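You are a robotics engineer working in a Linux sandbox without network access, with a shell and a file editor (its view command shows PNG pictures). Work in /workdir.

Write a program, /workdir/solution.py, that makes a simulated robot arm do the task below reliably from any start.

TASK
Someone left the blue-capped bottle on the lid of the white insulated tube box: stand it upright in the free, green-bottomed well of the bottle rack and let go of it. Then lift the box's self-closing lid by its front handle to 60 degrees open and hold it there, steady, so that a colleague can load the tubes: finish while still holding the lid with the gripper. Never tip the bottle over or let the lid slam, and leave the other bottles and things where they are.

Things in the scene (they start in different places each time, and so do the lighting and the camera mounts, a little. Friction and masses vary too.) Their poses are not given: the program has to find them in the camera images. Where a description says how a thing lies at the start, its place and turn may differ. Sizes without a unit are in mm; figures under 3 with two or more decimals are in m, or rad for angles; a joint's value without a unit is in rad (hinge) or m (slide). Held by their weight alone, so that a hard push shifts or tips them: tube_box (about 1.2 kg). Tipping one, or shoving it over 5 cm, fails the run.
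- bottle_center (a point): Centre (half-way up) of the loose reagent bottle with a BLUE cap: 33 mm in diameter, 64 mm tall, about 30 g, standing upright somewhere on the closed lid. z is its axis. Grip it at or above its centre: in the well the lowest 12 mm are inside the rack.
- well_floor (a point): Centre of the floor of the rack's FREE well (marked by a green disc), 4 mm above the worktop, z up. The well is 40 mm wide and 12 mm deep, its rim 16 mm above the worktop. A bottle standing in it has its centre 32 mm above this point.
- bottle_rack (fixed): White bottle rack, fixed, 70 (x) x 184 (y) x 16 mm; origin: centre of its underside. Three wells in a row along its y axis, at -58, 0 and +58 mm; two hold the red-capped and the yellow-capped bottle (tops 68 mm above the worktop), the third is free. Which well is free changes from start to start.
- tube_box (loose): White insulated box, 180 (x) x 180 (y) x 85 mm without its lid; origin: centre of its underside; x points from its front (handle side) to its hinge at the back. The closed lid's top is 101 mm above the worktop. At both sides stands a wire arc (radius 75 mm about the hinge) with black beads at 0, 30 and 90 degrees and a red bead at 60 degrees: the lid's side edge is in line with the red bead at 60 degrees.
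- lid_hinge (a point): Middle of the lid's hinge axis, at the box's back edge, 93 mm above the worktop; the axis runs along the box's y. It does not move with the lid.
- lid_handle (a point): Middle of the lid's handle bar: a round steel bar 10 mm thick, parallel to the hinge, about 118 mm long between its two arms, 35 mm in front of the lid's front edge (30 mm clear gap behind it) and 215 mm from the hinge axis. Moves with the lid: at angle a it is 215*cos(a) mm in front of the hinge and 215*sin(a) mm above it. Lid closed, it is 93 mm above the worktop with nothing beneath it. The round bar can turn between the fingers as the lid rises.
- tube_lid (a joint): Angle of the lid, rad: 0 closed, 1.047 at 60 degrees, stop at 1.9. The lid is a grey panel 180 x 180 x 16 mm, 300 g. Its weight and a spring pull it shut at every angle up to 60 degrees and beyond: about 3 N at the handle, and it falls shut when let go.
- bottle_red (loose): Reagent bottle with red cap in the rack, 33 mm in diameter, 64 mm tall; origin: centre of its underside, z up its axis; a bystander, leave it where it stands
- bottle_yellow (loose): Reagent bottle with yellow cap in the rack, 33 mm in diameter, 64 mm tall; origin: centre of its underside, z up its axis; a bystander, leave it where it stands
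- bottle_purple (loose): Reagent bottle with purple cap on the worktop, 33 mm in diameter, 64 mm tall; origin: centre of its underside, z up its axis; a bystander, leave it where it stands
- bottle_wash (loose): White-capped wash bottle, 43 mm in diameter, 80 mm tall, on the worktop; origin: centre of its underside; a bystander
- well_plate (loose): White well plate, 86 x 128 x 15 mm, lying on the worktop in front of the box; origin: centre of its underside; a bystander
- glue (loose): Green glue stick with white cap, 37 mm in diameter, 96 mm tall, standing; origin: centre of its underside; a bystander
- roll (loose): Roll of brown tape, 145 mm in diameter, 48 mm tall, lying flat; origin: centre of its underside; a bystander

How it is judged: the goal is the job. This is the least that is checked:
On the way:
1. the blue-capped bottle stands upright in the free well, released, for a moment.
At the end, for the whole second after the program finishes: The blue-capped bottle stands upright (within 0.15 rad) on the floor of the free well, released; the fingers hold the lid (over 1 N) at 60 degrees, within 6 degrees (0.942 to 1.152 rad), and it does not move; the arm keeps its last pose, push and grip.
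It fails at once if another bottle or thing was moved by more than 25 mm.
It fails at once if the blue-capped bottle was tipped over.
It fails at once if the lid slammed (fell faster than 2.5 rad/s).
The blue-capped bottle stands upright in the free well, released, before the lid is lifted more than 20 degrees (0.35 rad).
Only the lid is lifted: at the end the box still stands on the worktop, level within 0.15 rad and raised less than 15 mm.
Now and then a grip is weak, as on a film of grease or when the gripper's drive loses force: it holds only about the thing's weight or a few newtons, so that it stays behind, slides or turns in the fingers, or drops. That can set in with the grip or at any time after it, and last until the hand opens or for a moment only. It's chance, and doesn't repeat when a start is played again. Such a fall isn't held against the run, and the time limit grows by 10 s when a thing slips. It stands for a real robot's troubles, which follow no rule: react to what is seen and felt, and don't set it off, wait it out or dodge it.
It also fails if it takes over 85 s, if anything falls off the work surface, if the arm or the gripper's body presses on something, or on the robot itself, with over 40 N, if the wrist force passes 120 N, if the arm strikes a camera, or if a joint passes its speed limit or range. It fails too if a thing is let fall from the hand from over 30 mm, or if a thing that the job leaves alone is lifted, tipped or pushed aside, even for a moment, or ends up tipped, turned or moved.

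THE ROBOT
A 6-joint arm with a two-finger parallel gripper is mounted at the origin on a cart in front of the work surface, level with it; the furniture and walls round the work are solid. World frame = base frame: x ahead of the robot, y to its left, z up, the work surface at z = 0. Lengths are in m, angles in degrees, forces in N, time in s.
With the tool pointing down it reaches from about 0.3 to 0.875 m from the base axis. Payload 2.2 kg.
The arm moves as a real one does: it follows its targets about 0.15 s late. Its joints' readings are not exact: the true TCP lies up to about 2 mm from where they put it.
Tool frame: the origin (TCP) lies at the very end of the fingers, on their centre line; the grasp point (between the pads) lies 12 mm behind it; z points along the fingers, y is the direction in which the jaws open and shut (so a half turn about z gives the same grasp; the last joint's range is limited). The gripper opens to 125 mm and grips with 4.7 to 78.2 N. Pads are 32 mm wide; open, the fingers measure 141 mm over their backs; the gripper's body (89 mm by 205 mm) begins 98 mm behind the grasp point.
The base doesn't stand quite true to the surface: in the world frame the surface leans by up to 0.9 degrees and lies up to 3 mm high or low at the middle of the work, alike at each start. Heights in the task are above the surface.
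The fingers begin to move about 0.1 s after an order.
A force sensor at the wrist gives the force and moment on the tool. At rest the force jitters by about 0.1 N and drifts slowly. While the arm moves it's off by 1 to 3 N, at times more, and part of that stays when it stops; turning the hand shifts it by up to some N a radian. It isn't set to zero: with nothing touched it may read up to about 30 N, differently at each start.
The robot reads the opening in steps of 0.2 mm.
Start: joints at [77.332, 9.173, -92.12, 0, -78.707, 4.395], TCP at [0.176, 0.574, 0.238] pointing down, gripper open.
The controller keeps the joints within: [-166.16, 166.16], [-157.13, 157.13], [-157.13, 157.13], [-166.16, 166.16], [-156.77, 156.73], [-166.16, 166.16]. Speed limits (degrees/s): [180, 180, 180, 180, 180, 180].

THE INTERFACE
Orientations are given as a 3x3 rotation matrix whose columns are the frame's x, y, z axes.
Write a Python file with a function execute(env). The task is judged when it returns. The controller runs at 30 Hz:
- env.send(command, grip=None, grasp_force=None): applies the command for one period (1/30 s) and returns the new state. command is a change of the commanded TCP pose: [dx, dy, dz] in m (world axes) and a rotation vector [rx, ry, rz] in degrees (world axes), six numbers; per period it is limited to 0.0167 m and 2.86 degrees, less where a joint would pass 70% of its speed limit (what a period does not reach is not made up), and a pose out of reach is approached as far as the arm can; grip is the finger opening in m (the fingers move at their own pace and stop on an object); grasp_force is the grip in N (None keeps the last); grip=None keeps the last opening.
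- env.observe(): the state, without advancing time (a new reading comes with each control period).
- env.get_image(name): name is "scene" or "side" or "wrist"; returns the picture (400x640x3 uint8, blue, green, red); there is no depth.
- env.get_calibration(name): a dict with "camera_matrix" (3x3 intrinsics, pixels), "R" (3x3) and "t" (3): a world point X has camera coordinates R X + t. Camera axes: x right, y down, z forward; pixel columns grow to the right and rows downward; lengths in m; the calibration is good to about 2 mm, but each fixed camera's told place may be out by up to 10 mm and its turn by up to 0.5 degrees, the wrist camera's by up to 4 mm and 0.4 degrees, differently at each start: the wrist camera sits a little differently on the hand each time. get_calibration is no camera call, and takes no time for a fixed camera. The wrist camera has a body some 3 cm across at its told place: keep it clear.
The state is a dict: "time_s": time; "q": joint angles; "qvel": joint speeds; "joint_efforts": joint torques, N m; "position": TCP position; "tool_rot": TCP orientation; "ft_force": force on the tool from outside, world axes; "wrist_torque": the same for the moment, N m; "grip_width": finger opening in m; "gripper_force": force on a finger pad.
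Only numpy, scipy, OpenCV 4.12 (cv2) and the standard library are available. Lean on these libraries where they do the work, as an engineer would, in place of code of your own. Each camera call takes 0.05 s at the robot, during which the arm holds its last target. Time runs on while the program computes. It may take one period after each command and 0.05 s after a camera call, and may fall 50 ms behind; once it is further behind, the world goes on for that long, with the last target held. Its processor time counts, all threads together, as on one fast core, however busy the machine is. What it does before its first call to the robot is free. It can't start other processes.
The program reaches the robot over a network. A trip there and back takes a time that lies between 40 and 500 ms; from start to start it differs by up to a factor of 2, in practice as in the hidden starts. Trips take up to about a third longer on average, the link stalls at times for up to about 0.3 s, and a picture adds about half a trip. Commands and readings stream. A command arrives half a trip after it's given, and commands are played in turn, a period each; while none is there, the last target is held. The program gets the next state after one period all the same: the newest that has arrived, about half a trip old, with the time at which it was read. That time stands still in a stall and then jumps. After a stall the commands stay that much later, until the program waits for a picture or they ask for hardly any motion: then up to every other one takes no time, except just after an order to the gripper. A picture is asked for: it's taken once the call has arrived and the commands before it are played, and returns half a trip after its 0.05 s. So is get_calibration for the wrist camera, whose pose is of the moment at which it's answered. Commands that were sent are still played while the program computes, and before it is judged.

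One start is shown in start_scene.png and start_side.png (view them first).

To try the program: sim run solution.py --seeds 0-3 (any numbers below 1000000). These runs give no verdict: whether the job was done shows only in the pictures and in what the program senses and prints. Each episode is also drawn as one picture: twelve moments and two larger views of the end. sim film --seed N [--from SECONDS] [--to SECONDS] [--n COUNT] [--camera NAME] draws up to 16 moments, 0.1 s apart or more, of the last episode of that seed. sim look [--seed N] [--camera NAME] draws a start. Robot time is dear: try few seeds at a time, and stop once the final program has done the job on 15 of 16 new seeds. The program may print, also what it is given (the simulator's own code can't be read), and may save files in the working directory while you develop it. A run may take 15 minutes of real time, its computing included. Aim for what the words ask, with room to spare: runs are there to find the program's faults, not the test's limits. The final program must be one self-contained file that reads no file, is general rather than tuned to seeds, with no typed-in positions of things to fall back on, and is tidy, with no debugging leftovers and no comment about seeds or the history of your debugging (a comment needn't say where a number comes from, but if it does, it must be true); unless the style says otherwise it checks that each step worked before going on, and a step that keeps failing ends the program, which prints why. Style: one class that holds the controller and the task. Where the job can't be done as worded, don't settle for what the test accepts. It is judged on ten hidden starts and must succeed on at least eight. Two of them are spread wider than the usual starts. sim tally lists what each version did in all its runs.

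View /workdir/start_scene.png

View /workdir/start_side.png

```bash
cd /workdir; ls -la; sim --help; sim run --help; sim look --help; sim film --help; nproc; python3 -V
```

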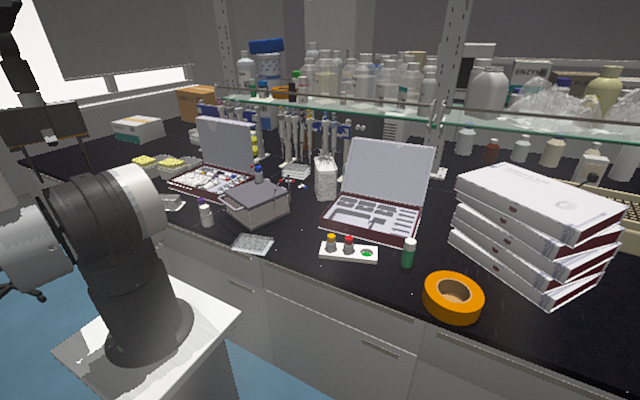

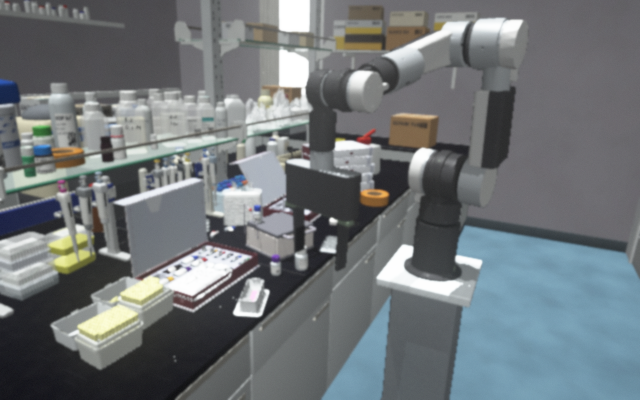

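```text
total 776
drwxr-xr-x  3 agent agent   4096 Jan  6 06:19 .
drwxr-xr-x 23 root  root    4096 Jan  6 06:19 ..
drwxr-xr-x  2 agent agent   4096 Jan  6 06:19 pics
-rw-r--r--  1 agent agent 433492 Jan  1  1970 start_scene.png
-rw-r--r--  1 agent agent 346849 Jan  1  1970 start_side.png
usage: sim [-h] {run,look,film,tally} ...

positional arguments:
  {run,look,film,tally}

options:
  -h, --help            show this help message and exit
usage: sim run [-h] [--seeds SEEDS] [--film] program

positional arguments:
  program

options:
  -h, --help     show this help message and exit
  --seeds SEEDS
  --film
usage: sim look [-h] [--seed SEED] [--camera CAMERA]

options:
  -h, --help       show this help message and exit
  --seed SEED
  --camera CAMERA
usage: sim film [-h] [--seed SEED] [--from START] [--to STOP] [--n N]
                [--camera CAMERA]

options:
  -h, --help       show this help message and exit
  --seed SEED
  --from START
  --to STOP
  --n N
  --camera CAMERA
4
Python 3.13.15
```

```bash
cd /workdir; ls pics; sim look --seed 0 --camera wrist; sim look --seed 1; sim look --seed 2 --camera scene; sim tally; ls pics; python3 -c "import matplotlib; print(1)"
```

```text
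picture: /workdir/pics/look_1.png
picture: /workdir/pics/look_2.png
picture: /workdir/pics/look_3.png
no runs yet
look_1.png
look_2.png
look_3.png
Traceback (most recent call last):
  File "<string>", line 1, in <module>
    import matplotlib; print(1)
    ^^^^^^^^^^^^^^^^^
ModuleNotFoundError: No module named 'matplotlib'
```

View /workdir/pics/look_1.png

View /workdir/pics/look_2.png

View /workdir/pics/look_3.png

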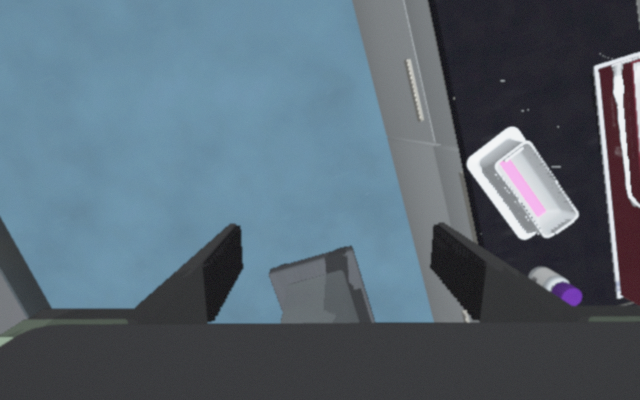

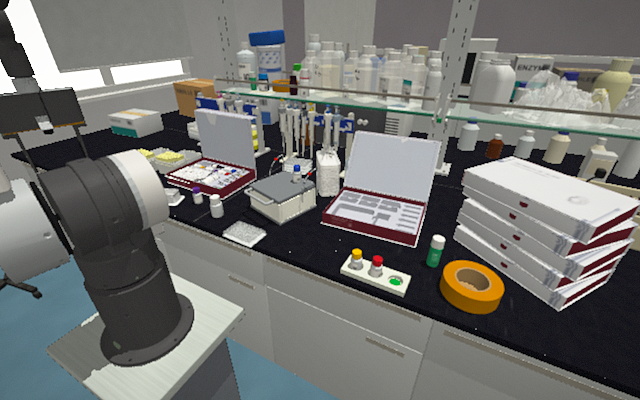

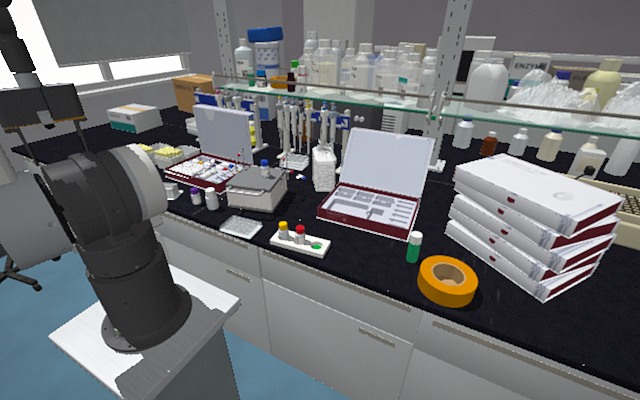

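```bash
cd /workdir; mkdir -p dev data; cat > dev/p0.py <<'E'
import numpy as np, cv2, pickle, time
def execute(env):
    np.set_printoptions(precision=4,suppress=True)
    s=env.observe(); print(s)
    d={}
    for n in ['scene','side','wrist']:
        im=env.get_image(n); c=env.get_calibration(n); d[n]=(im,c)
        R=np.array(c['R']);t=np.array(c['t'])
        print(n,c,-R.T@t, env.observe()['time_s'])
    print('cam in tool',np.array(s['tool_rot']).T@(-R.T@t-s['position']), np.array(s['tool_rot']).T@R.T)
    d['s']=s
    pickle.dump(d,open('data/p0_%d.pkl'%(int(time.time()*1000)%10**8),'wb'))
E
sim run dev/p0.py --seeds 0-1; ls data
```

```text
seed 0: ran (2.04 s)
  peaks (forces smoothed over 0.04 s; joint_speed as a share of its limit): {'wrist_N': 0.85, 'joint_speed': 0.0}
  printed:
    {'time_s': 0.0, 'q': array([ 77.3339,   9.5256, -92.6889,   0.1331, -78.6891,   4.3919]), 'qvel': array([ 0.009 ,  0.3526, -0.7155,  0.0543, -0.2808, -0.0076]), 'joint_efforts': array([  0.1122, -39.5564,  29.961 ,  -1.788 ,  -0.1418,   0.0076]), 'position': array([0.1739, 0.5684, 0.2294]), 'tool_rot': array([[ 0.2937,  0.9559, -0.0057],
           [ 0.9558, -0.2938, -0.0149],
           [-0.0159, -0.0011, -0.9999]]), 'ft_force': array([  3.7797,   7.3101, -12.2474]), 'wrist_torque': array([ 0.1919, -0.2326, -0.0786]), 'gripper_force': 0.0, 'grip_width': 0.12509499999999998}
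    scene {'camera_matrix': array([[301.4247,   0.    , 316.961 ],
           [  0.    , 301.4247, 201.0465],
           [  0.    ,   0.    ,   1.    ]]), 'R': array([[ 0.4613, -0.8869, -0.0265],
           [-0.4626, -0.2149, -0.8602],
           [ 0.7571,  0.409 , -0.5093]]), 't': array([-0.3997,  0.2921,  0.738 ])} [-0.2393 -0.5936  0.6166] 0.1667
    side {'camera_matrix': array([[430.9166,   0.    , 316.3021],
           [  0.    , 430.9166, 199.8147],
           [  0.    ,   0.    ,   1.    ]]), 'R': array([[-0.8981, -0.4396, -0.0132],
           [-0.1175,  0.2688, -0.956 ],
           [ 0.4238, -0.8571, -0.293 ]]), 't': array([0.4048, 0.1955, 1.5343])} [-0.2637  1.4404  0.6418] 0.3667
    wrist {'camera_matrix': array([[324.7397,   0.    , 320.1671],
           [  0.    , 324.7397, 204.8531],
           [  0.    ,   0.    ,   1.    ]]), 'R': array([[ 0.9557, -0.2942, -0.001 ],
           [-0.2854, -0.9277,  0.2409],
           [-0.0718, -0.2299, -0.9706]]), 't': array([0.011 , 0.5465, 0.5816])} [0.1872 0.6439 0.4328] 0.6833
    cam in tool [ 0.0729 -0.0097 -0.2046] [[-0.0005 -0.9743 -0.2254]
     [ 1.     -0.0005 -0.0001]
     [-0.0001 -0.2254  0.9743]]
seed 1: ran (2.04 s)
  peaks (forces smoothed over 0.04 s; joint_speed as a share of its limit): {'wrist_N': 0.85, 'joint_speed': 0.0}
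  printed:
    {'time_s': 0.0, 'q': array([ 77.335 ,   9.5267, -92.6905,   0.132 , -78.6887,   4.395 ]), 'qvel': array([-0.0793,  0.4148, -0.6967,  0.1021, -0.0353,  0.1037]), 'joint_efforts': array([  0.1162, -39.5811,  29.9703,  -1.7852,  -0.121 ,   0.0176]), 'position': array([0.1739, 0.5684, 0.2294]), 'tool_rot': array([[ 0.2938,  0.9559, -0.0057],
           [ 0.9557, -0.2938, -0.0149],
           [-0.0159, -0.001 , -0.9999]]), 'ft_force': array([ 1.1012, -6.9365, -3.1573]), 'wrist_torque': array([-0.0721,  0.0291, -0.0756]), 'gripper_force': 0.0, 'grip_width': 0.12509499999999998}
    scene {'camera_matrix': array([[301.4247,   0.    , 316.961 ],
           [  0.    , 301.4247, 201.0465],
           [  0.    ,   0.    ,   1.    ]]), 'R': array([[ 0.4753, -0.8798, -0.0003],
           [-0.443 , -0.239 , -0.8641],
           [ 0.7602,  0.4108, -0.5034]]), 't': array([-0.3997,  0.2965,  0.7139])} [-0.2214 -0.5741  0.6154] 0.1667
    side {'camera_matrix': array([[430.9166,   0.    , 316.3021],
           [  0.    , 430.9166, 199.8147],
           [  0.    ,   0.    ,   1.    ]]), 'R': array([[-0.9042, -0.4271, -0.0064],
           [-0.1245,  0.2778, -0.9525],
           [ 0.4086, -0.8605, -0.3044]]), 't': array([0.3989, 0.2018, 1.5465])} [-0.246   1.445   0.6655] 0.375
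    wrist {'camera_matrix': array([[324.7397,   0.    , 320.1671],
           [  0.    , 324.7397, 204.8531],
           [  0.    ,   0.    ,   1.    ]]), 'R': array([[ 0.9557, -0.2942, -0.001 ],
           [-0.2854, -0.9277,  0.2408],
           [-0.0718, -0.2299, -0.9706]]), 't': array([0.011 , 0.5466, 0.5816])} [0.1872 0.6439 0.4328] 0.6917
    cam in tool [ 0.0729 -0.0097 -0.2046] [[-0.0004 -0.9743 -0.2253]
     [ 1.     -0.0004 -0.0001]
     [-0.     -0.2253  0.9743]]
2 run
p0_16397593.pkl
p0_16397660.pkl
```

```bash
cd /workdir; cat > dev/a0.py <<'E'
import numpy as np, cv2, pickle, glob
np.set_printoptions(precision=3,suppress=True)
def bp(c,u,v,z):
    R=c['R'];o=-R.T@c['t'];d=R.T@np.linalg.inv(c['camera_matrix'])@[u,v,1]
    return o+d*(z-o[2])/d[2]
fs=sorted(glob.glob('data/p0*'))
d=pickle.load(open(fs[1],'rb'))
c=d['scene'][1]
for n,u,v,z in [('cap',296,168,.165),('well',396,281,.004),('edge',180,230,0),('edge',480,335,0),('plate',245,234,.015),('case top',355,132,.2),('case',322,222,0),('case',415,247,0),('pipbox',327,196,0),('stack',553,305,0),('stack',455,240,0),('lidc',248,187,.101),('lidc',283,200,.101),('lidc',315,183,.101),('lidc',280,173,.101)]:
    print(n,bp(c,u,v,z))
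ims=[]
for f in fs:
    d=pickle.load(open(f,'rb'))
    ims.append(np.hstack([cv2.resize(d['scene'][0][120:320,170:470],None,fx=3,fy=3,interpolation=cv2.INTER_CUBIC),cv2.resize(d['side'][0][130:330,190:390],None,fx=3,fy=3,interpolation=cv2.INTER_CUBIC)]))
cv2.imwrite('pics/t.png',np.vstack(ims))
E
python3 dev/a0.py
```

View /workdir/pics/t.png

```text
cap [ 0.634 -0.025  0.165]
well [ 0.419 -0.477  0.004]
edge [0.305 0.253 0.   ]
edge [ 0.347 -0.693  0.   ]
plate [0.38  0.023 0.015]
case top [ 1.032 -0.092  0.2  ]
case [ 0.584 -0.16   0.   ]
case [ 0.599 -0.489  0.   ]
pipbox [ 0.765 -0.089  0.   ]
stack [ 0.531 -0.851  0.   ]
stack [ 0.7   -0.597  0.   ]
lidc [0.525 0.118 0.101]
lidc [ 0.507 -0.049  0.101]
lidc [ 0.671 -0.083  0.101]
lidc [0.682 0.084 0.101]
```

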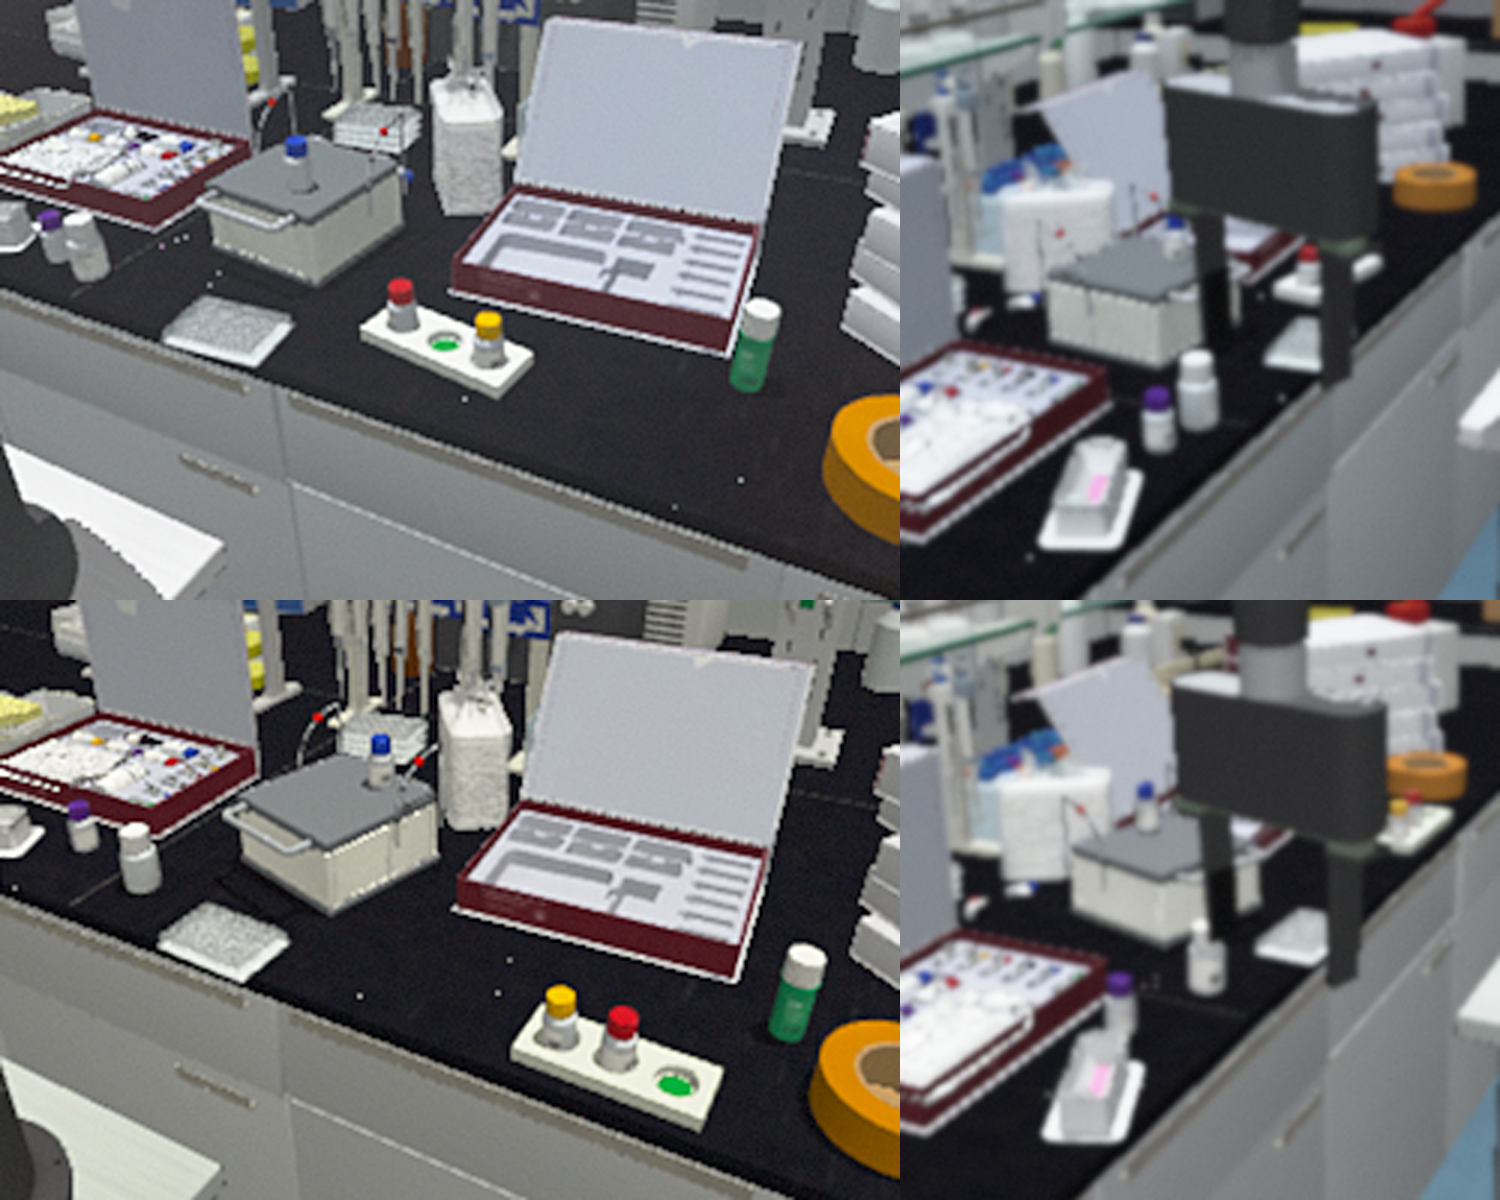

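```bash
cd /workdir; cat > dev/p1.py <<'E'
import numpy as np, cv2, pickle, time
from scipy.spatial.transform import Rotation as Ro
def down(yaw,tilt=0):
    return Ro.from_euler('z',yaw,degrees=True).as_matrix()@np.diag([1.,-1,-1])@Ro.from_euler('x',tilt,degrees=True).as_matrix()
def execute(env):
    np.set_printoptions(precision=4,suppress=True)
    s=env.observe(); P=np.array(s['position']);R=np.array(s['tool_rot'])
    log=[];shots=[]
    def send(c,**k):
        s=env.send(c,**k);log.append((P.copy(),R.copy(),s));return s
    def move(p,r,v=.25):
        nonlocal P,R
        p=np.array(p);rv=Ro.from_matrix(r@R.T).as_rotvec(degrees=True);d=p-P
        n=int(30*max(1.5*np.linalg.norm(d)/v,1.5*np.linalg.norm(rv)/70,.3))
        u=np.linspace(0,1,n+1);u=np.diff(u*u*(3-2*u))
        for a in u:
            P=P+a*d;R=Ro.from_rotvec(a*rv,degrees=True).as_matrix()@R
            send(np.r_[a*d,a*rv])
    def shot(n=20,**k):
        for i in range(n): s=send(np.zeros(6),**k)
        im=env.get_image('wrist');c=env.get_calibration('wrist');s=send(np.zeros(6))
        shots.append((im,c,s));print(s['time_s'],P,s['position']-P,Ro.from_matrix(s['tool_rot']@R.T).as_rotvec(degrees=True),s['q'],s['ft_force'])
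    fixed={n:(env.get_image(n),env.get_calibration(n)) for n in ['scene','side']}
    shot(10)
    move([.35,.35,.3],down(40),.35)
    move([.55,0.02,.27],down(0),.35);shot()
    move([.60,0.02,.21],down(0));shot()
    move([.45,0.02,.22],down(0));shot()
    move([.45,0.02,.22],down(-90));shot(grip=.03)
    move([.46,0.02,.22],down(-90,30));shot(grip=.0)
    move([.42,-.33,.2],down(-90));shot(grip=.125)
    move([.42,-.33,.13],down(-90));shot()
    pickle.dump(dict(log=log,shots=shots,fixed=fixed),open('data/p1_%d.pkl'%(int(time.time()*1000)%10**8),'wb'))
    print(down(-90,30))
E
python3 -c "
import sys;sys.path.insert(0,'dev')
from p1 import *;print(down(-90,30).round(2))"
```

```text
[[ 0.   -0.87  0.5 ]
 [-1.   -0.    0.  ]
 [ 0.   -0.5  -0.87]]
```

```bash
cd /workdir; sim run dev/p1.py --seeds 0; cat > dev/a1.py <<'E'
import numpy as np, cv2, pickle, glob,sys
d=pickle.load(open(sorted(glob.glob('data/p1*'))[-1],'rb'))
ims=[s[0] for s in d['shots']]
cv2.imwrite('pics/t.png',np.vstack([np.hstack(ims[i:i+2]) for i in range(0,8,2)]))
E
python3 dev/a1.py
```

View /workdir/pics/t.png

```text
seed 0: ran (19.01 s)
  peaks (forces smoothed over 0.04 s; joint_speed as a share of its limit): {'wrist_N': 2.81, 'joint_speed': 0.39}
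  printed:
    1.0583 [0.1739 0.5684 0.2294] [-0.     -0.0002 -0.0003] [-0.0355  0.0092 -0.0063] [ 77.3294   9.5405 -92.7087   0.1344 -78.6909   4.3935] [  3.7684   7.1479 -12.9283]
    4.95 [0.55 0.02 0.27] [0.0021 0.0053 0.0091] [-0.0576 -0.9064  0.0264] [  7.517    0.6837 -96.8545  -0.1774 -81.5707   7.5152] [  9.5003   1.2358 -12.6543]
    6.45 [0.6  0.02 0.21] [0.0024 0.0052 0.0096] [-0.0564 -0.9646  0.0184] [  6.8772   9.2389 -94.1047  -0.1768 -75.7055   6.9011] [  9.513    1.2684 -12.5575]
    8.375 [0.45 0.02 0.22] [0.0021 0.0053 0.0091] [-0.0524 -0.9126  0.0217] [   9.1958  -12.665  -114.498    -0.2024  -77.2745    9.2171] [  9.7024   1.1354 -12.6817]
    11.3583 [0.45 0.02 0.22] [0.0021 0.0053 0.009 ] [-0.9319  0.067   0.0473] [   9.8134  -11.5867 -113.6799   -0.9267  -78.1328   99.9585] [  3.1893  -6.6033 -12.4523]
    13.0333 [0.46 0.02 0.22] [0.002  0.0052 0.0088] [-0.8114  0.1088 -0.4404] [  16.3843  -43.1939 -141.2416  -11.1432  -53.828   110.9425] [  3.5367  -6.6345 -11.8713]
    16.1583 [ 0.42 -0.33  0.2 ] [0.0021 0.0052 0.0091] [-0.9099  0.0591  0.0232] [ -32.0302    0.1976 -104.9353   -0.8332  -74.4359   58.1671] [  3.3604  -6.411  -12.6144]
    17.6 [ 0.42 -0.33  0.13] [0.0021 0.0051 0.0092] [-0.9244  0.0594  0.0304] [ -32.0301    3.5529 -109.2743   -0.8872  -66.7352   58.2868] [  3.2519  -6.9325 -12.7628]
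    [[ 0.    -0.866  0.5  ]
     [-1.    -0.     0.   ]
     [ 0.    -0.5   -0.866]]
seed 0 drawn, picture: /workdir/pics/film_3_0.png
1 run
```

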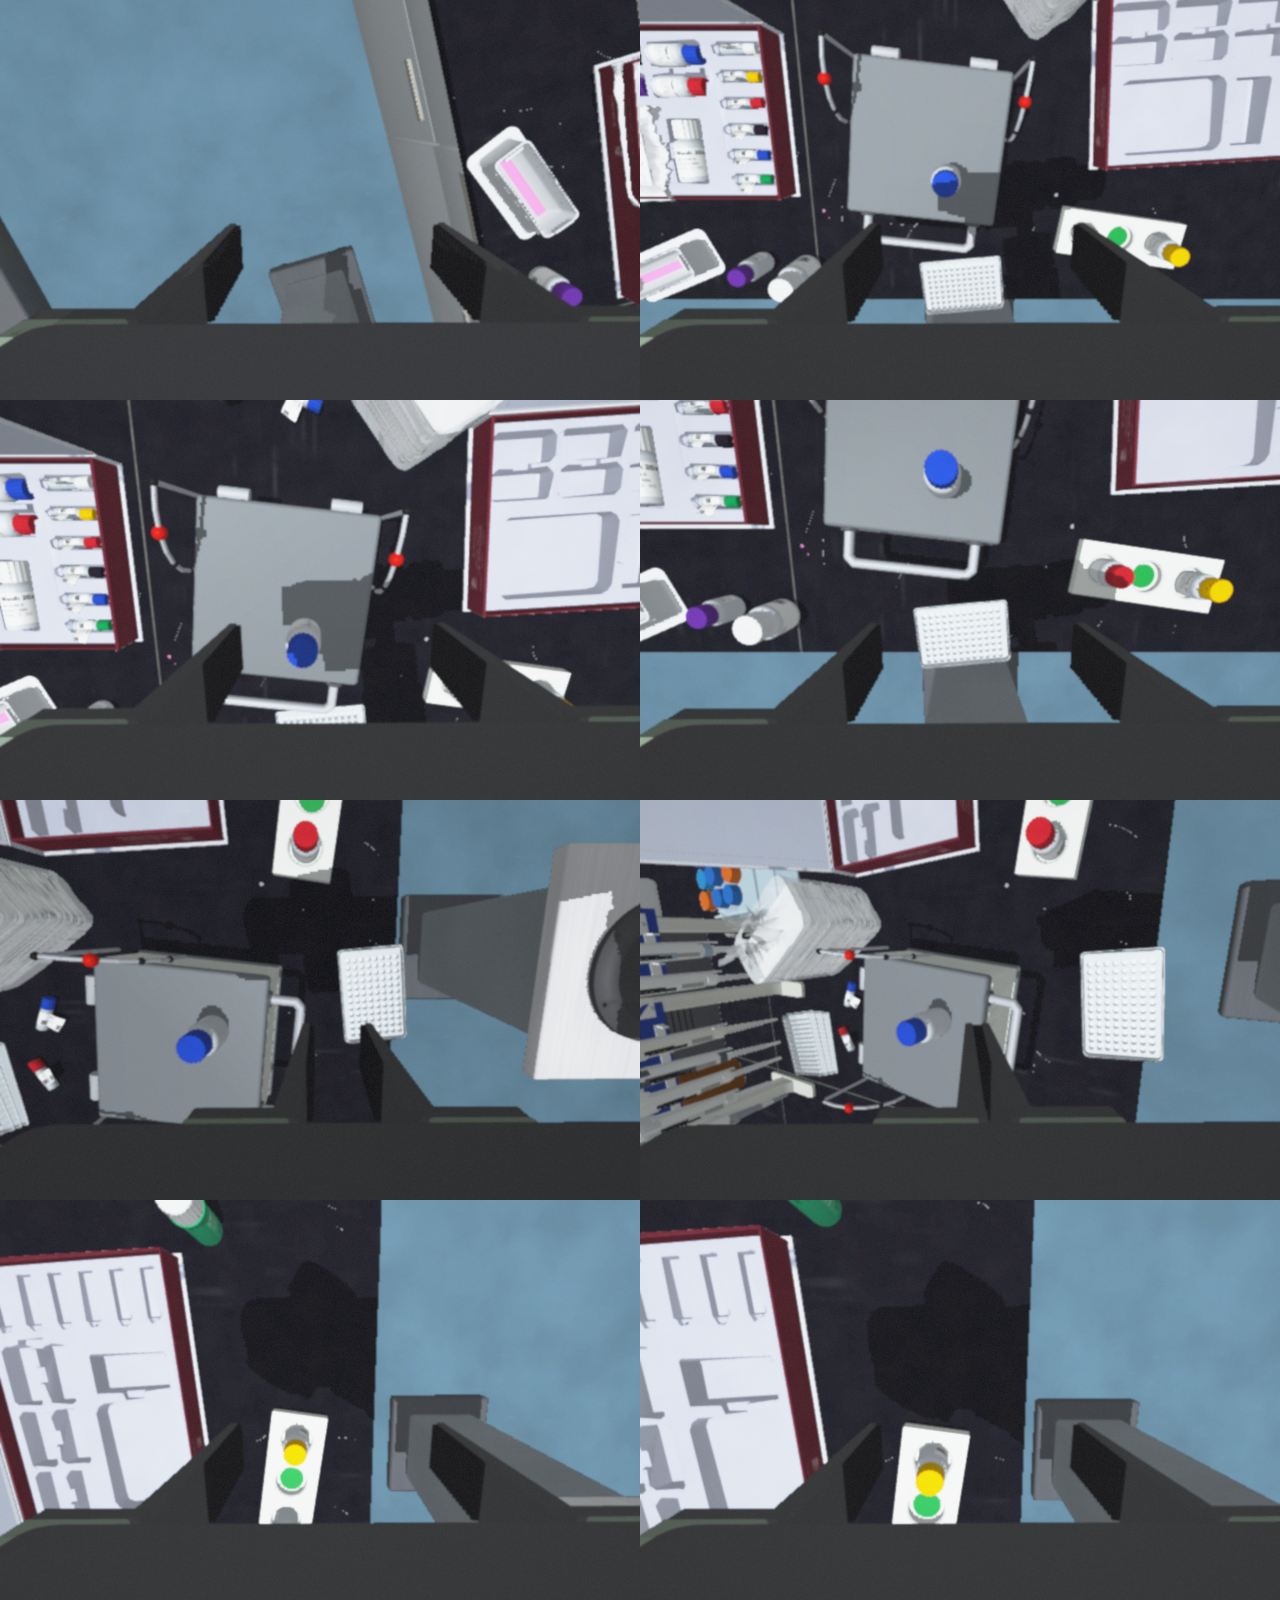

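```bash
cd /workdir; cat > dev/fk.py <<'E'
import numpy as np, cv2, pickle, glob,sys
from scipy.spatial.transform import Rotation as Ro
from scipy.optimize import least_squares
np.set_printoptions(precision=4,suppress=True,linewidth=160)
d=pickle.load(open(sorted(glob.glob('data/p1*'))[-1],'rb'))
S=[l[2] for l in d['log']]
Q=np.radians([s['q'] for s in S]);P=np.array([s['position'] for s in S]);R=np.array([s['tool_rot'] for s in S])
import itertools
for sg in itertools.product([1,-1],repeat=5):
    ax=[(0,0,1),(0,sg[0],0),(0,sg[1],0),(0,0,sg[2]),(0,sg[3],0),(0,0,sg[4])]
    Rs=[Ro.identity(len(Q))]
    for i in range(6): Rs.append(Rs[-1]*Ro.from_rotvec(Q[:,i:i+1]*ax[i]))
    E=Rs[-1].inv()*Ro.from_matrix(R)
    e=(E*E.mean().inv()).magnitude().max()
    if e<.02:
        print(sg,e,E.mean().as_matrix())
        M=[r.as_matrix() for r in Rs]
        A=np.concatenate([M[0][:,:,2:],M[1][:,:,:2],M[2][:,:,[0,2]],M[3][:,:,:],M[4][:,:,1:2],M[6][:,:,2:]],2).reshape(len(Q)*3,-1)
        x=np.linalg.lstsq(A,P.ravel(),rcond=None)[0];print(x,np.abs(A@x-P.ravel()).max())
for l in d['log'][::6]:
    s=l[2];print('%.2f'%s['time_s'],(s['position']-l[0])*1000,s['ft_force'],s['tool_rot'].T@s['ft_force'],'%.4f %.1f'%(s['grip_width'],s['gripper_force']))
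E
python3 dev/fk.py; for i in 3 4 5 6 7 8 9 10 11; do sim look --seed $i --camera scene; done; python3 -c "
import cv2,numpy as np
ims=[cv2.resize(cv2.imread('pics/look_%d.png'%i)[130:330,150:500],None,fx=1.7,fy=1.7) for i in range(4,13)]
cv2.imwrite('pics/t.png',np.vstack([np.hstack(ims[i:i+3]) for i in (0,3,6)]))"
```

View /workdir/pics/film_3_0.png

```text
(1, -1, 1, -1, 1) 8.059438892805966e-16 [[-1. -0. -0.]
 [ 0. -1.  0.]
 [-0.  0.  1.]]
[ 0.3396  0.      0.0079  0.      0.4041 -0.      0.0079  0.5444 -0.0618  0.3934] 1.2212453270876722e-15
0.40 [ 0.0133 -0.1309 -0.1743] [  3.5897   7.1159 -12.4014] [ 8.0569  1.3519 12.2709] 0.1251 0.0
0.60 [-0.0184 -0.1665 -0.2426] [  3.5918   6.9469 -12.6976] [ 7.9025  1.4045 12.5684] 0.1251 0.0
1.12 [-1.4945  1.7023 -0.7891] [  3.7984   7.1914 -12.7106] [ 8.1959  1.5304 12.5773] 0.1251 0.0
1.32 [-20.9715  25.8622  -8.2788] [  2.4882   7.9388 -14.0064] [ 8.5356  0.0512 13.8758] 0.1251 0.0
1.52 [-40.4845  55.5809 -10.2452] [  2.6312   9.0135 -12.3626] [ 9.4082 -0.5883 12.3345] 0.1251 0.0
1.73 [-49.9784  69.2643 -12.1536] [  5.2408   8.5938 -13.238 ] [ 9.9768  0.97   13.2698] 0.1251 0.0
1.93 [-48.9526  68.5367 -11.23  ] [  7.3687   7.2328 -12.4041] [ 9.9942  2.1596 12.487 ] 0.1251 0.0
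2.12 [-36.6716  53.3438  -5.9813] [  5.6917   6.1121 -11.8043] [ 8.1963  0.2665 11.9099] 0.1251 0.0
2.32 [-14.6742  25.8077   3.0717] [  7.1699   6.3815 -10.3561] [ 9.4273  0.2324 10.5096] 0.1251 0.0
2.52 [-10.3305  24.0216   9.9954] [  6.8262   4.9179 -12.5554] [ 8.1835  0.6362 12.6904] 0.1251 0.0
2.73 [-25.5826  50.4415  13.142 ] [  7.5506   7.1581 -13.7708] [10.1471 -0.906  13.932 ] 0.1251 0.0
2.92 [-37.6658  69.1893  14.8929] [  8.996    5.3219 -12.5876] [10.2575  0.6846 12.7284] 0.1251 0.0
3.12 [-43.6742  79.7025  16.055 ] [  8.1436   5.2384 -12.7566] [ 9.4785 -0.7427 12.8879] 0.1251 0.0
3.33 [-44.5716  80.6038  16.4044] [ 10.5106   1.6969 -12.7263] [10.2153  2.2355 12.8826] 0.1251 0.0
3.52 [-40.443   72.0383  14.5135] [ 10.3177   2.562  -13.683 ] [10.4627  0.0106 13.8122] 0.1251 0.0
3.73 [-30.1458  54.3135  12.5798] [  8.1715   1.3608 -12.2054] [ 8.14   -0.2942 12.2984] 0.1251 0.0
3.92 [-14.2585  27.0843   9.6009] [  9.5133   1.0324 -13.2666] [ 9.4125 -0.6109 13.3643] 0.1251 0.0
4.12 [-1.1928  7.3248  8.1687] [ 10.1037  -0.633  -12.8237] [ 9.9375  0.6654 12.9512] 0.1251 0.0
4.32 [1.2546 6.1266 9.1109] [  9.6213   1.282  -12.5553] [ 9.4327 -1.2737 12.6985] 0.1251 0.0
4.53 [1.8043 5.9024 9.2018] [  9.5135   1.4153 -12.6725] [ 9.3141 -1.4123 12.8201] 0.1251 0.0
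5.06 [-3.8119  5.2479 16.128 ] [  9.4016   1.1543 -12.7247] [ 9.1995 -1.1633 12.8707] 0.1251 0.0
5.25 [-28.9877   5.5055  49.1058] [  8.2664  -0.3043 -10.1228] [ 8.071   0.2977 10.2795] 0.1251 0.0
5.46 [-19.0703   5.2902  34.2427] [  8.721    0.7893 -12.1624] [ 8.5326 -0.8039 12.2944] 0.1251 0.0
5.66 [-2.011   4.6771  8.076 ] [ 10.1631   1.1742 -14.2316] [10.0374 -1.2082 14.3177] 0.1251 0.0
5.86 [2.4201 5.1376 9.773 ] [  9.8407   1.1735 -12.2896] [ 9.6336 -1.1861 12.4515] 0.1251 0.0
6.05 [2.4051 5.1841 9.7231] [  9.3665   1.0545 -12.1975] [ 9.1612 -1.0647 12.3515] 0.1251 0.0
6.58 [11.3752  5.2103  9.056 ] [  9.4021   1.1108 -12.4895] [ 9.1898 -1.12   12.6456] 0.1251 0.0
6.78 [43.0959  4.4244  5.9201] [ 10.4686   0.7028 -12.9691] [10.2567 -0.7229 13.1361] 0.1251 0.0
6.98 [60.3876  4.2188  5.5827] [ 10.5565   1.0575 -11.8218] [10.3622 -1.0816 11.9903] 0.1251 0.0
7.18 [55.5728  4.7409  7.2395] [  8.7783   1.8336 -11.3702] [ 8.5451 -1.8428 11.545 ] 0.1251 0.0
7.38 [25.8643  5.0461  9.9038] [  8.4146   1.4179 -11.9135] [ 8.1554 -1.4166 12.0925] 0.1251 0.0
7.58 [ 5.5786  5.2324 11.164 ] [  9.399    1.2178 -12.4197] [ 9.1235 -1.2115 12.6241] 0.1251 0.0
7.78 [3.0094 5.254  9.5751] [  9.4554   1.2735 -12.5513] [ 9.2293 -1.2777 12.7181] 0.1251 0.0
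7.98 [2.5073 5.3673 9.3255] [  9.5773   1.0814 -12.6007] [ 9.365  -1.0857 12.7589] 0.1251 0.0
8.50 [2.154  5.2633 9.0872] [  9.7718   1.25   -12.4381] [ 9.5724 -1.2579 12.5914] 0.1251 0.0
8.71 [2.1135 5.2319 9.074 ] [  9.6102   0.4884 -12.0188] [ 9.409  -0.648  12.1695] 0.1251 0.0
8.91 [2.055  5.2187 8.9713] [  9.4565  -0.1379 -12.3161] [ 9.2293 -0.8134 12.4615] 0.1251 0.0
9.11 [1.9006 5.1954 8.7845] [  8.8376  -0.9411 -12.3895] [ 8.5984 -1.3261 12.5219] 0.1251 0.0
9.31 [1.3617 5.1317 8.2152] [  9.0737  -2.8071 -12.8834] [ 9.1875 -1.5438 13.0153] 0.1251 0.0
9.45 [0.7662 5.0281 7.5609] [  8.8442  -3.0081 -11.604 ] [ 8.7674 -2.7815 11.7183] 0.1251 0.0
9.71 [0.5538 5.0012 7.3094] [  7.2029  -4.7398 -12.962 ] [ 8.018  -2.7081 13.0667] 0.1251 0.0
9.91 [0.6023 5.001  7.3476] [  5.989   -4.9279 -13.1605] [ 6.881  -3.2255 13.2514] 0.1251 0.0
10.11 [0.6044 5.0177 7.3122] [  5.4746  -6.6106 -12.726 ] [ 7.5837 -3.6761 12.8295] 0.1251 0.0
10.31 [0.6199 5.0239 7.3179] [  4.0064  -7.0937 -12.4366] [ 7.2595 -3.3254 12.5412] 0.1251 0.0
10.51 [0.6413 5.005  7.3301] [  3.5453  -6.8673 -12.4147] [ 6.7256 -3.4672 12.5139] 0.1251 0.0
10.71 [1.5925 5.1608 8.4186] [  3.4832  -6.8728 -12.2737] [ 6.6787 -3.4931 12.3776] 0.0930 0.0
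10.91 [1.9379 5.2448 8.8204] [  3.6064  -6.6962 -12.3786] [ 6.4971 -3.6186 12.4807] 0.0390 0.0
11.50 [0.9563 5.2739 9.0135] [  3.2047  -6.5507 -12.565 ] [ 6.3486 -3.2143 12.6659] 0.0299 0.0
11.70 [-0.7103  4.7489  9.148 ] [  4.2181  -7.2348 -12.0867] [ 7.0321 -3.7288 12.3641] 0.0299 0.0
11.90 [-2.3886  4.0695 10.6331] [  4.2712  -7.4257 -11.8956] [ 7.1949 -1.5765 12.6742] 0.0299 0.0
12.10 [-1.6255  4.0165 10.852 ] [  2.4652  -6.7571 -12.7757] [ 6.536   3.0897 12.7549] 0.0299 0.0
12.30 [ 0.1791  5.1177 10.6739] [  2.6103  -6.3973 -12.4163] [ 6.2218  3.8286 12.1874] 0.0169 0.0
12.50 [ 2.2468  4.9245 10.2841] [  3.5537  -6.3731 -11.8307] [ 6.1846  2.8123 12.1265] 0.0004 0.0
13.03 [2.0197 5.1846 8.7563] [  3.5367  -6.6345 -11.8713] [ 6.4384  2.8526 12.1599] 0.0004 0.0
13.23 [ 3.0342 14.1231  9.2258] [  3.5481  -6.5805 -11.9742] [ 6.383   2.8946 12.2537] 0.0004 0.0
13.43 [ 4.707  33.6689  9.3934] [  2.6475  -5.4802 -11.6686] [ 5.2991  3.4498 11.5419] 0.0004 0.0
13.63 [ 6.9581 49.1412 10.8594] [  2.6247  -5.773  -12.7471] [ 5.5634  3.6285 12.5932] 0.0004 0.0
13.83 [ 8.4799 59.9972 11.5882] [  2.1882  -7.2797 -11.9583] [ 7.0659  3.0713 11.8921] 0.0004 0.0
14.03 [ 9.4943 66.2522 12.0463] [  2.3679  -6.0103 -11.4894] [ 5.7874  1.9761 11.6764] 0.0004 0.0
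14.23 [ 9.9314 68.0391 12.0473] [  2.9435  -6.3422 -12.7916] [ 6.0842  0.9736 13.2116] 0.0004 0.0
14.43 [ 9.7409 65.3029 11.5537] [  3.0505  -6.0321 -13.7142] [ 5.7577  0.0939 14.1638] 0.0004 0.0
14.63 [ 9.224  58.6875 10.5182] [  3.5387  -7.4913 -12.7801] [ 7.2634 -1.5389 13.2984] 0.0004 0.0
14.83 [ 7.8735 46.7489  9.1828] [  2.175   -6.5729 -13.3128] [ 6.351  -0.9705 13.5605] 0.0004 0.0
15.03 [ 6.1167 31.3677  7.6615] [  2.8415  -7.7989 -13.1373] [ 7.5885 -2.2968 13.3651] 0.0004 0.0
15.23 [ 3.2009 11.8239  6.7809] [  3.7287  -6.9926 -13.1109] [ 6.795  -3.6307 13.2417] 0.0004 0.0
15.43 [2.4881 6.0897 8.4862] [  3.3922  -6.7161 -12.5763] [ 6.5212 -3.3875 12.6797] 0.0136 0.0
15.63 [2.3498 5.692  9.1632] [  3.4532  -6.6589 -12.6519] [ 6.4593 -3.451  12.7556] 0.0668 0.0
16.16 [2.1056 5.2351 9.0623] [  3.3604  -6.411  -12.6144] [ 6.2112 -3.3709 12.7112] 0.1249 0.0
16.36 [ 2.1085  5.2249 44.0355] [  3.4088  -6.5168 -12.3963] [ 6.3208 -3.4202 12.4942] 0.1251 0.0
16.55 [ 3.9922  3.9288 59.9233] [  3.6182  -7.1286 -12.8939] [ 6.8928 -3.5775 13.0328] 0.1251 0.0
16.76 [ 2.6204  4.8416 25.1147] [  3.2994  -6.4914 -12.5134] [ 6.2922 -3.3047 12.6134] 0.1251 0.0
16.96 [1.7247 5.5038 9.7861] [  3.3429  -7.1635 -12.8064] [ 6.9755 -3.3726 12.9021] 0.1251 0.0
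17.16 [2.6075 4.9529 9.783 ] [  3.1514  -6.4269 -11.9803] [ 6.2322 -3.1514 12.0826] 0.1251 0.0
picture: /workdir/pics/look_4.png
picture: /workdir/pics/look_5.png
picture: /workdir/pics/look_6.png
picture: /workdir/pics/look_7.png
picture: /workdir/pics/look_8.png
picture: /workdir/pics/look_9.png
picture: /workdir/pics/look_10.png
picture: /workdir/pics/look_11.png
picture: /workdir/pics/look_12.png
```

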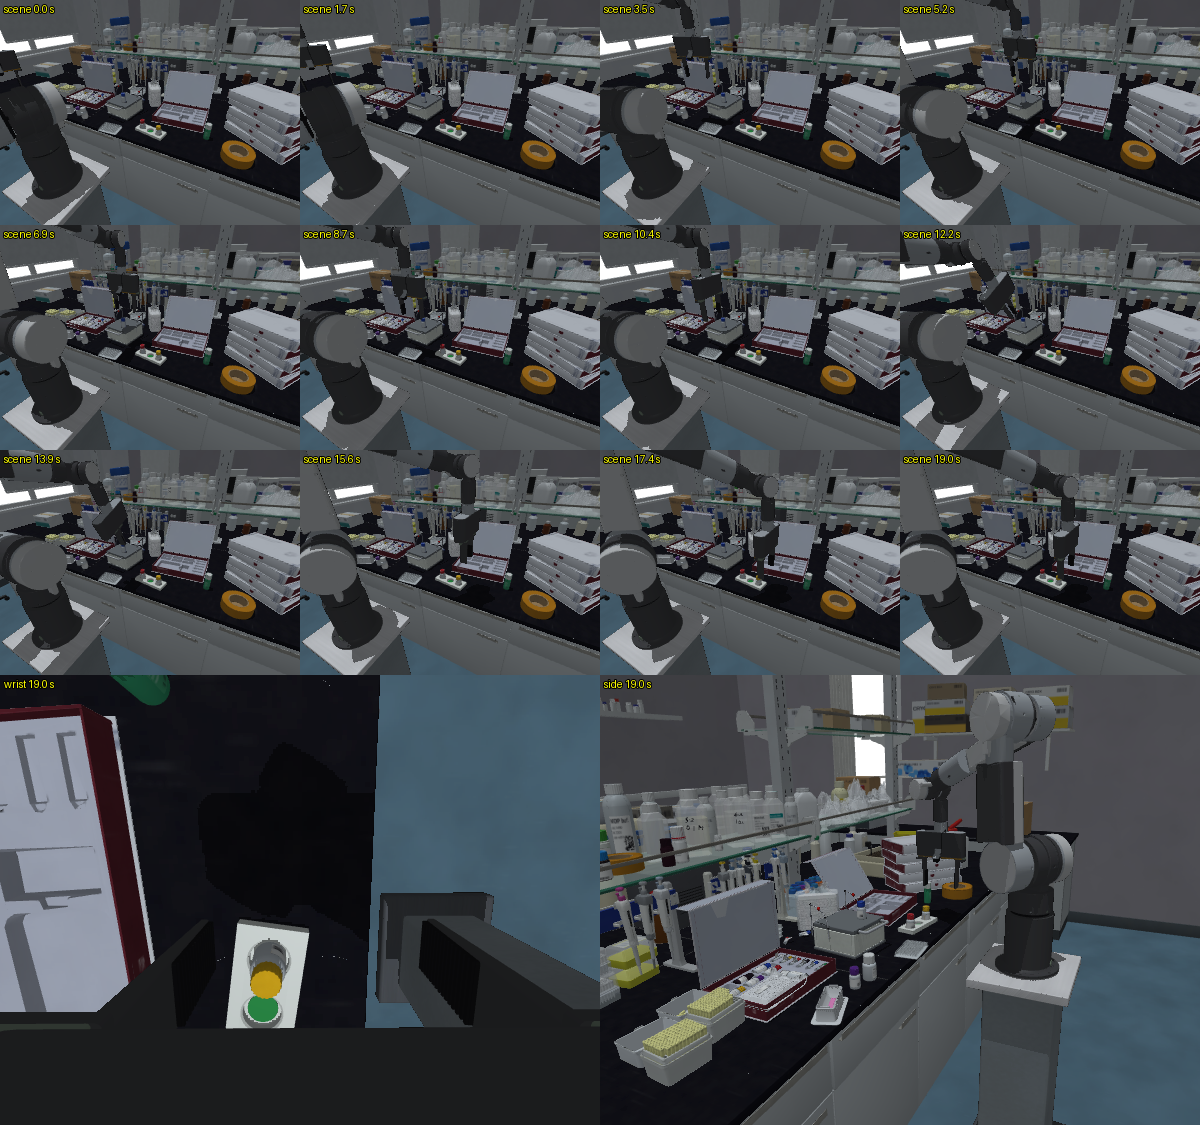

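View /workdir/pics/t.png

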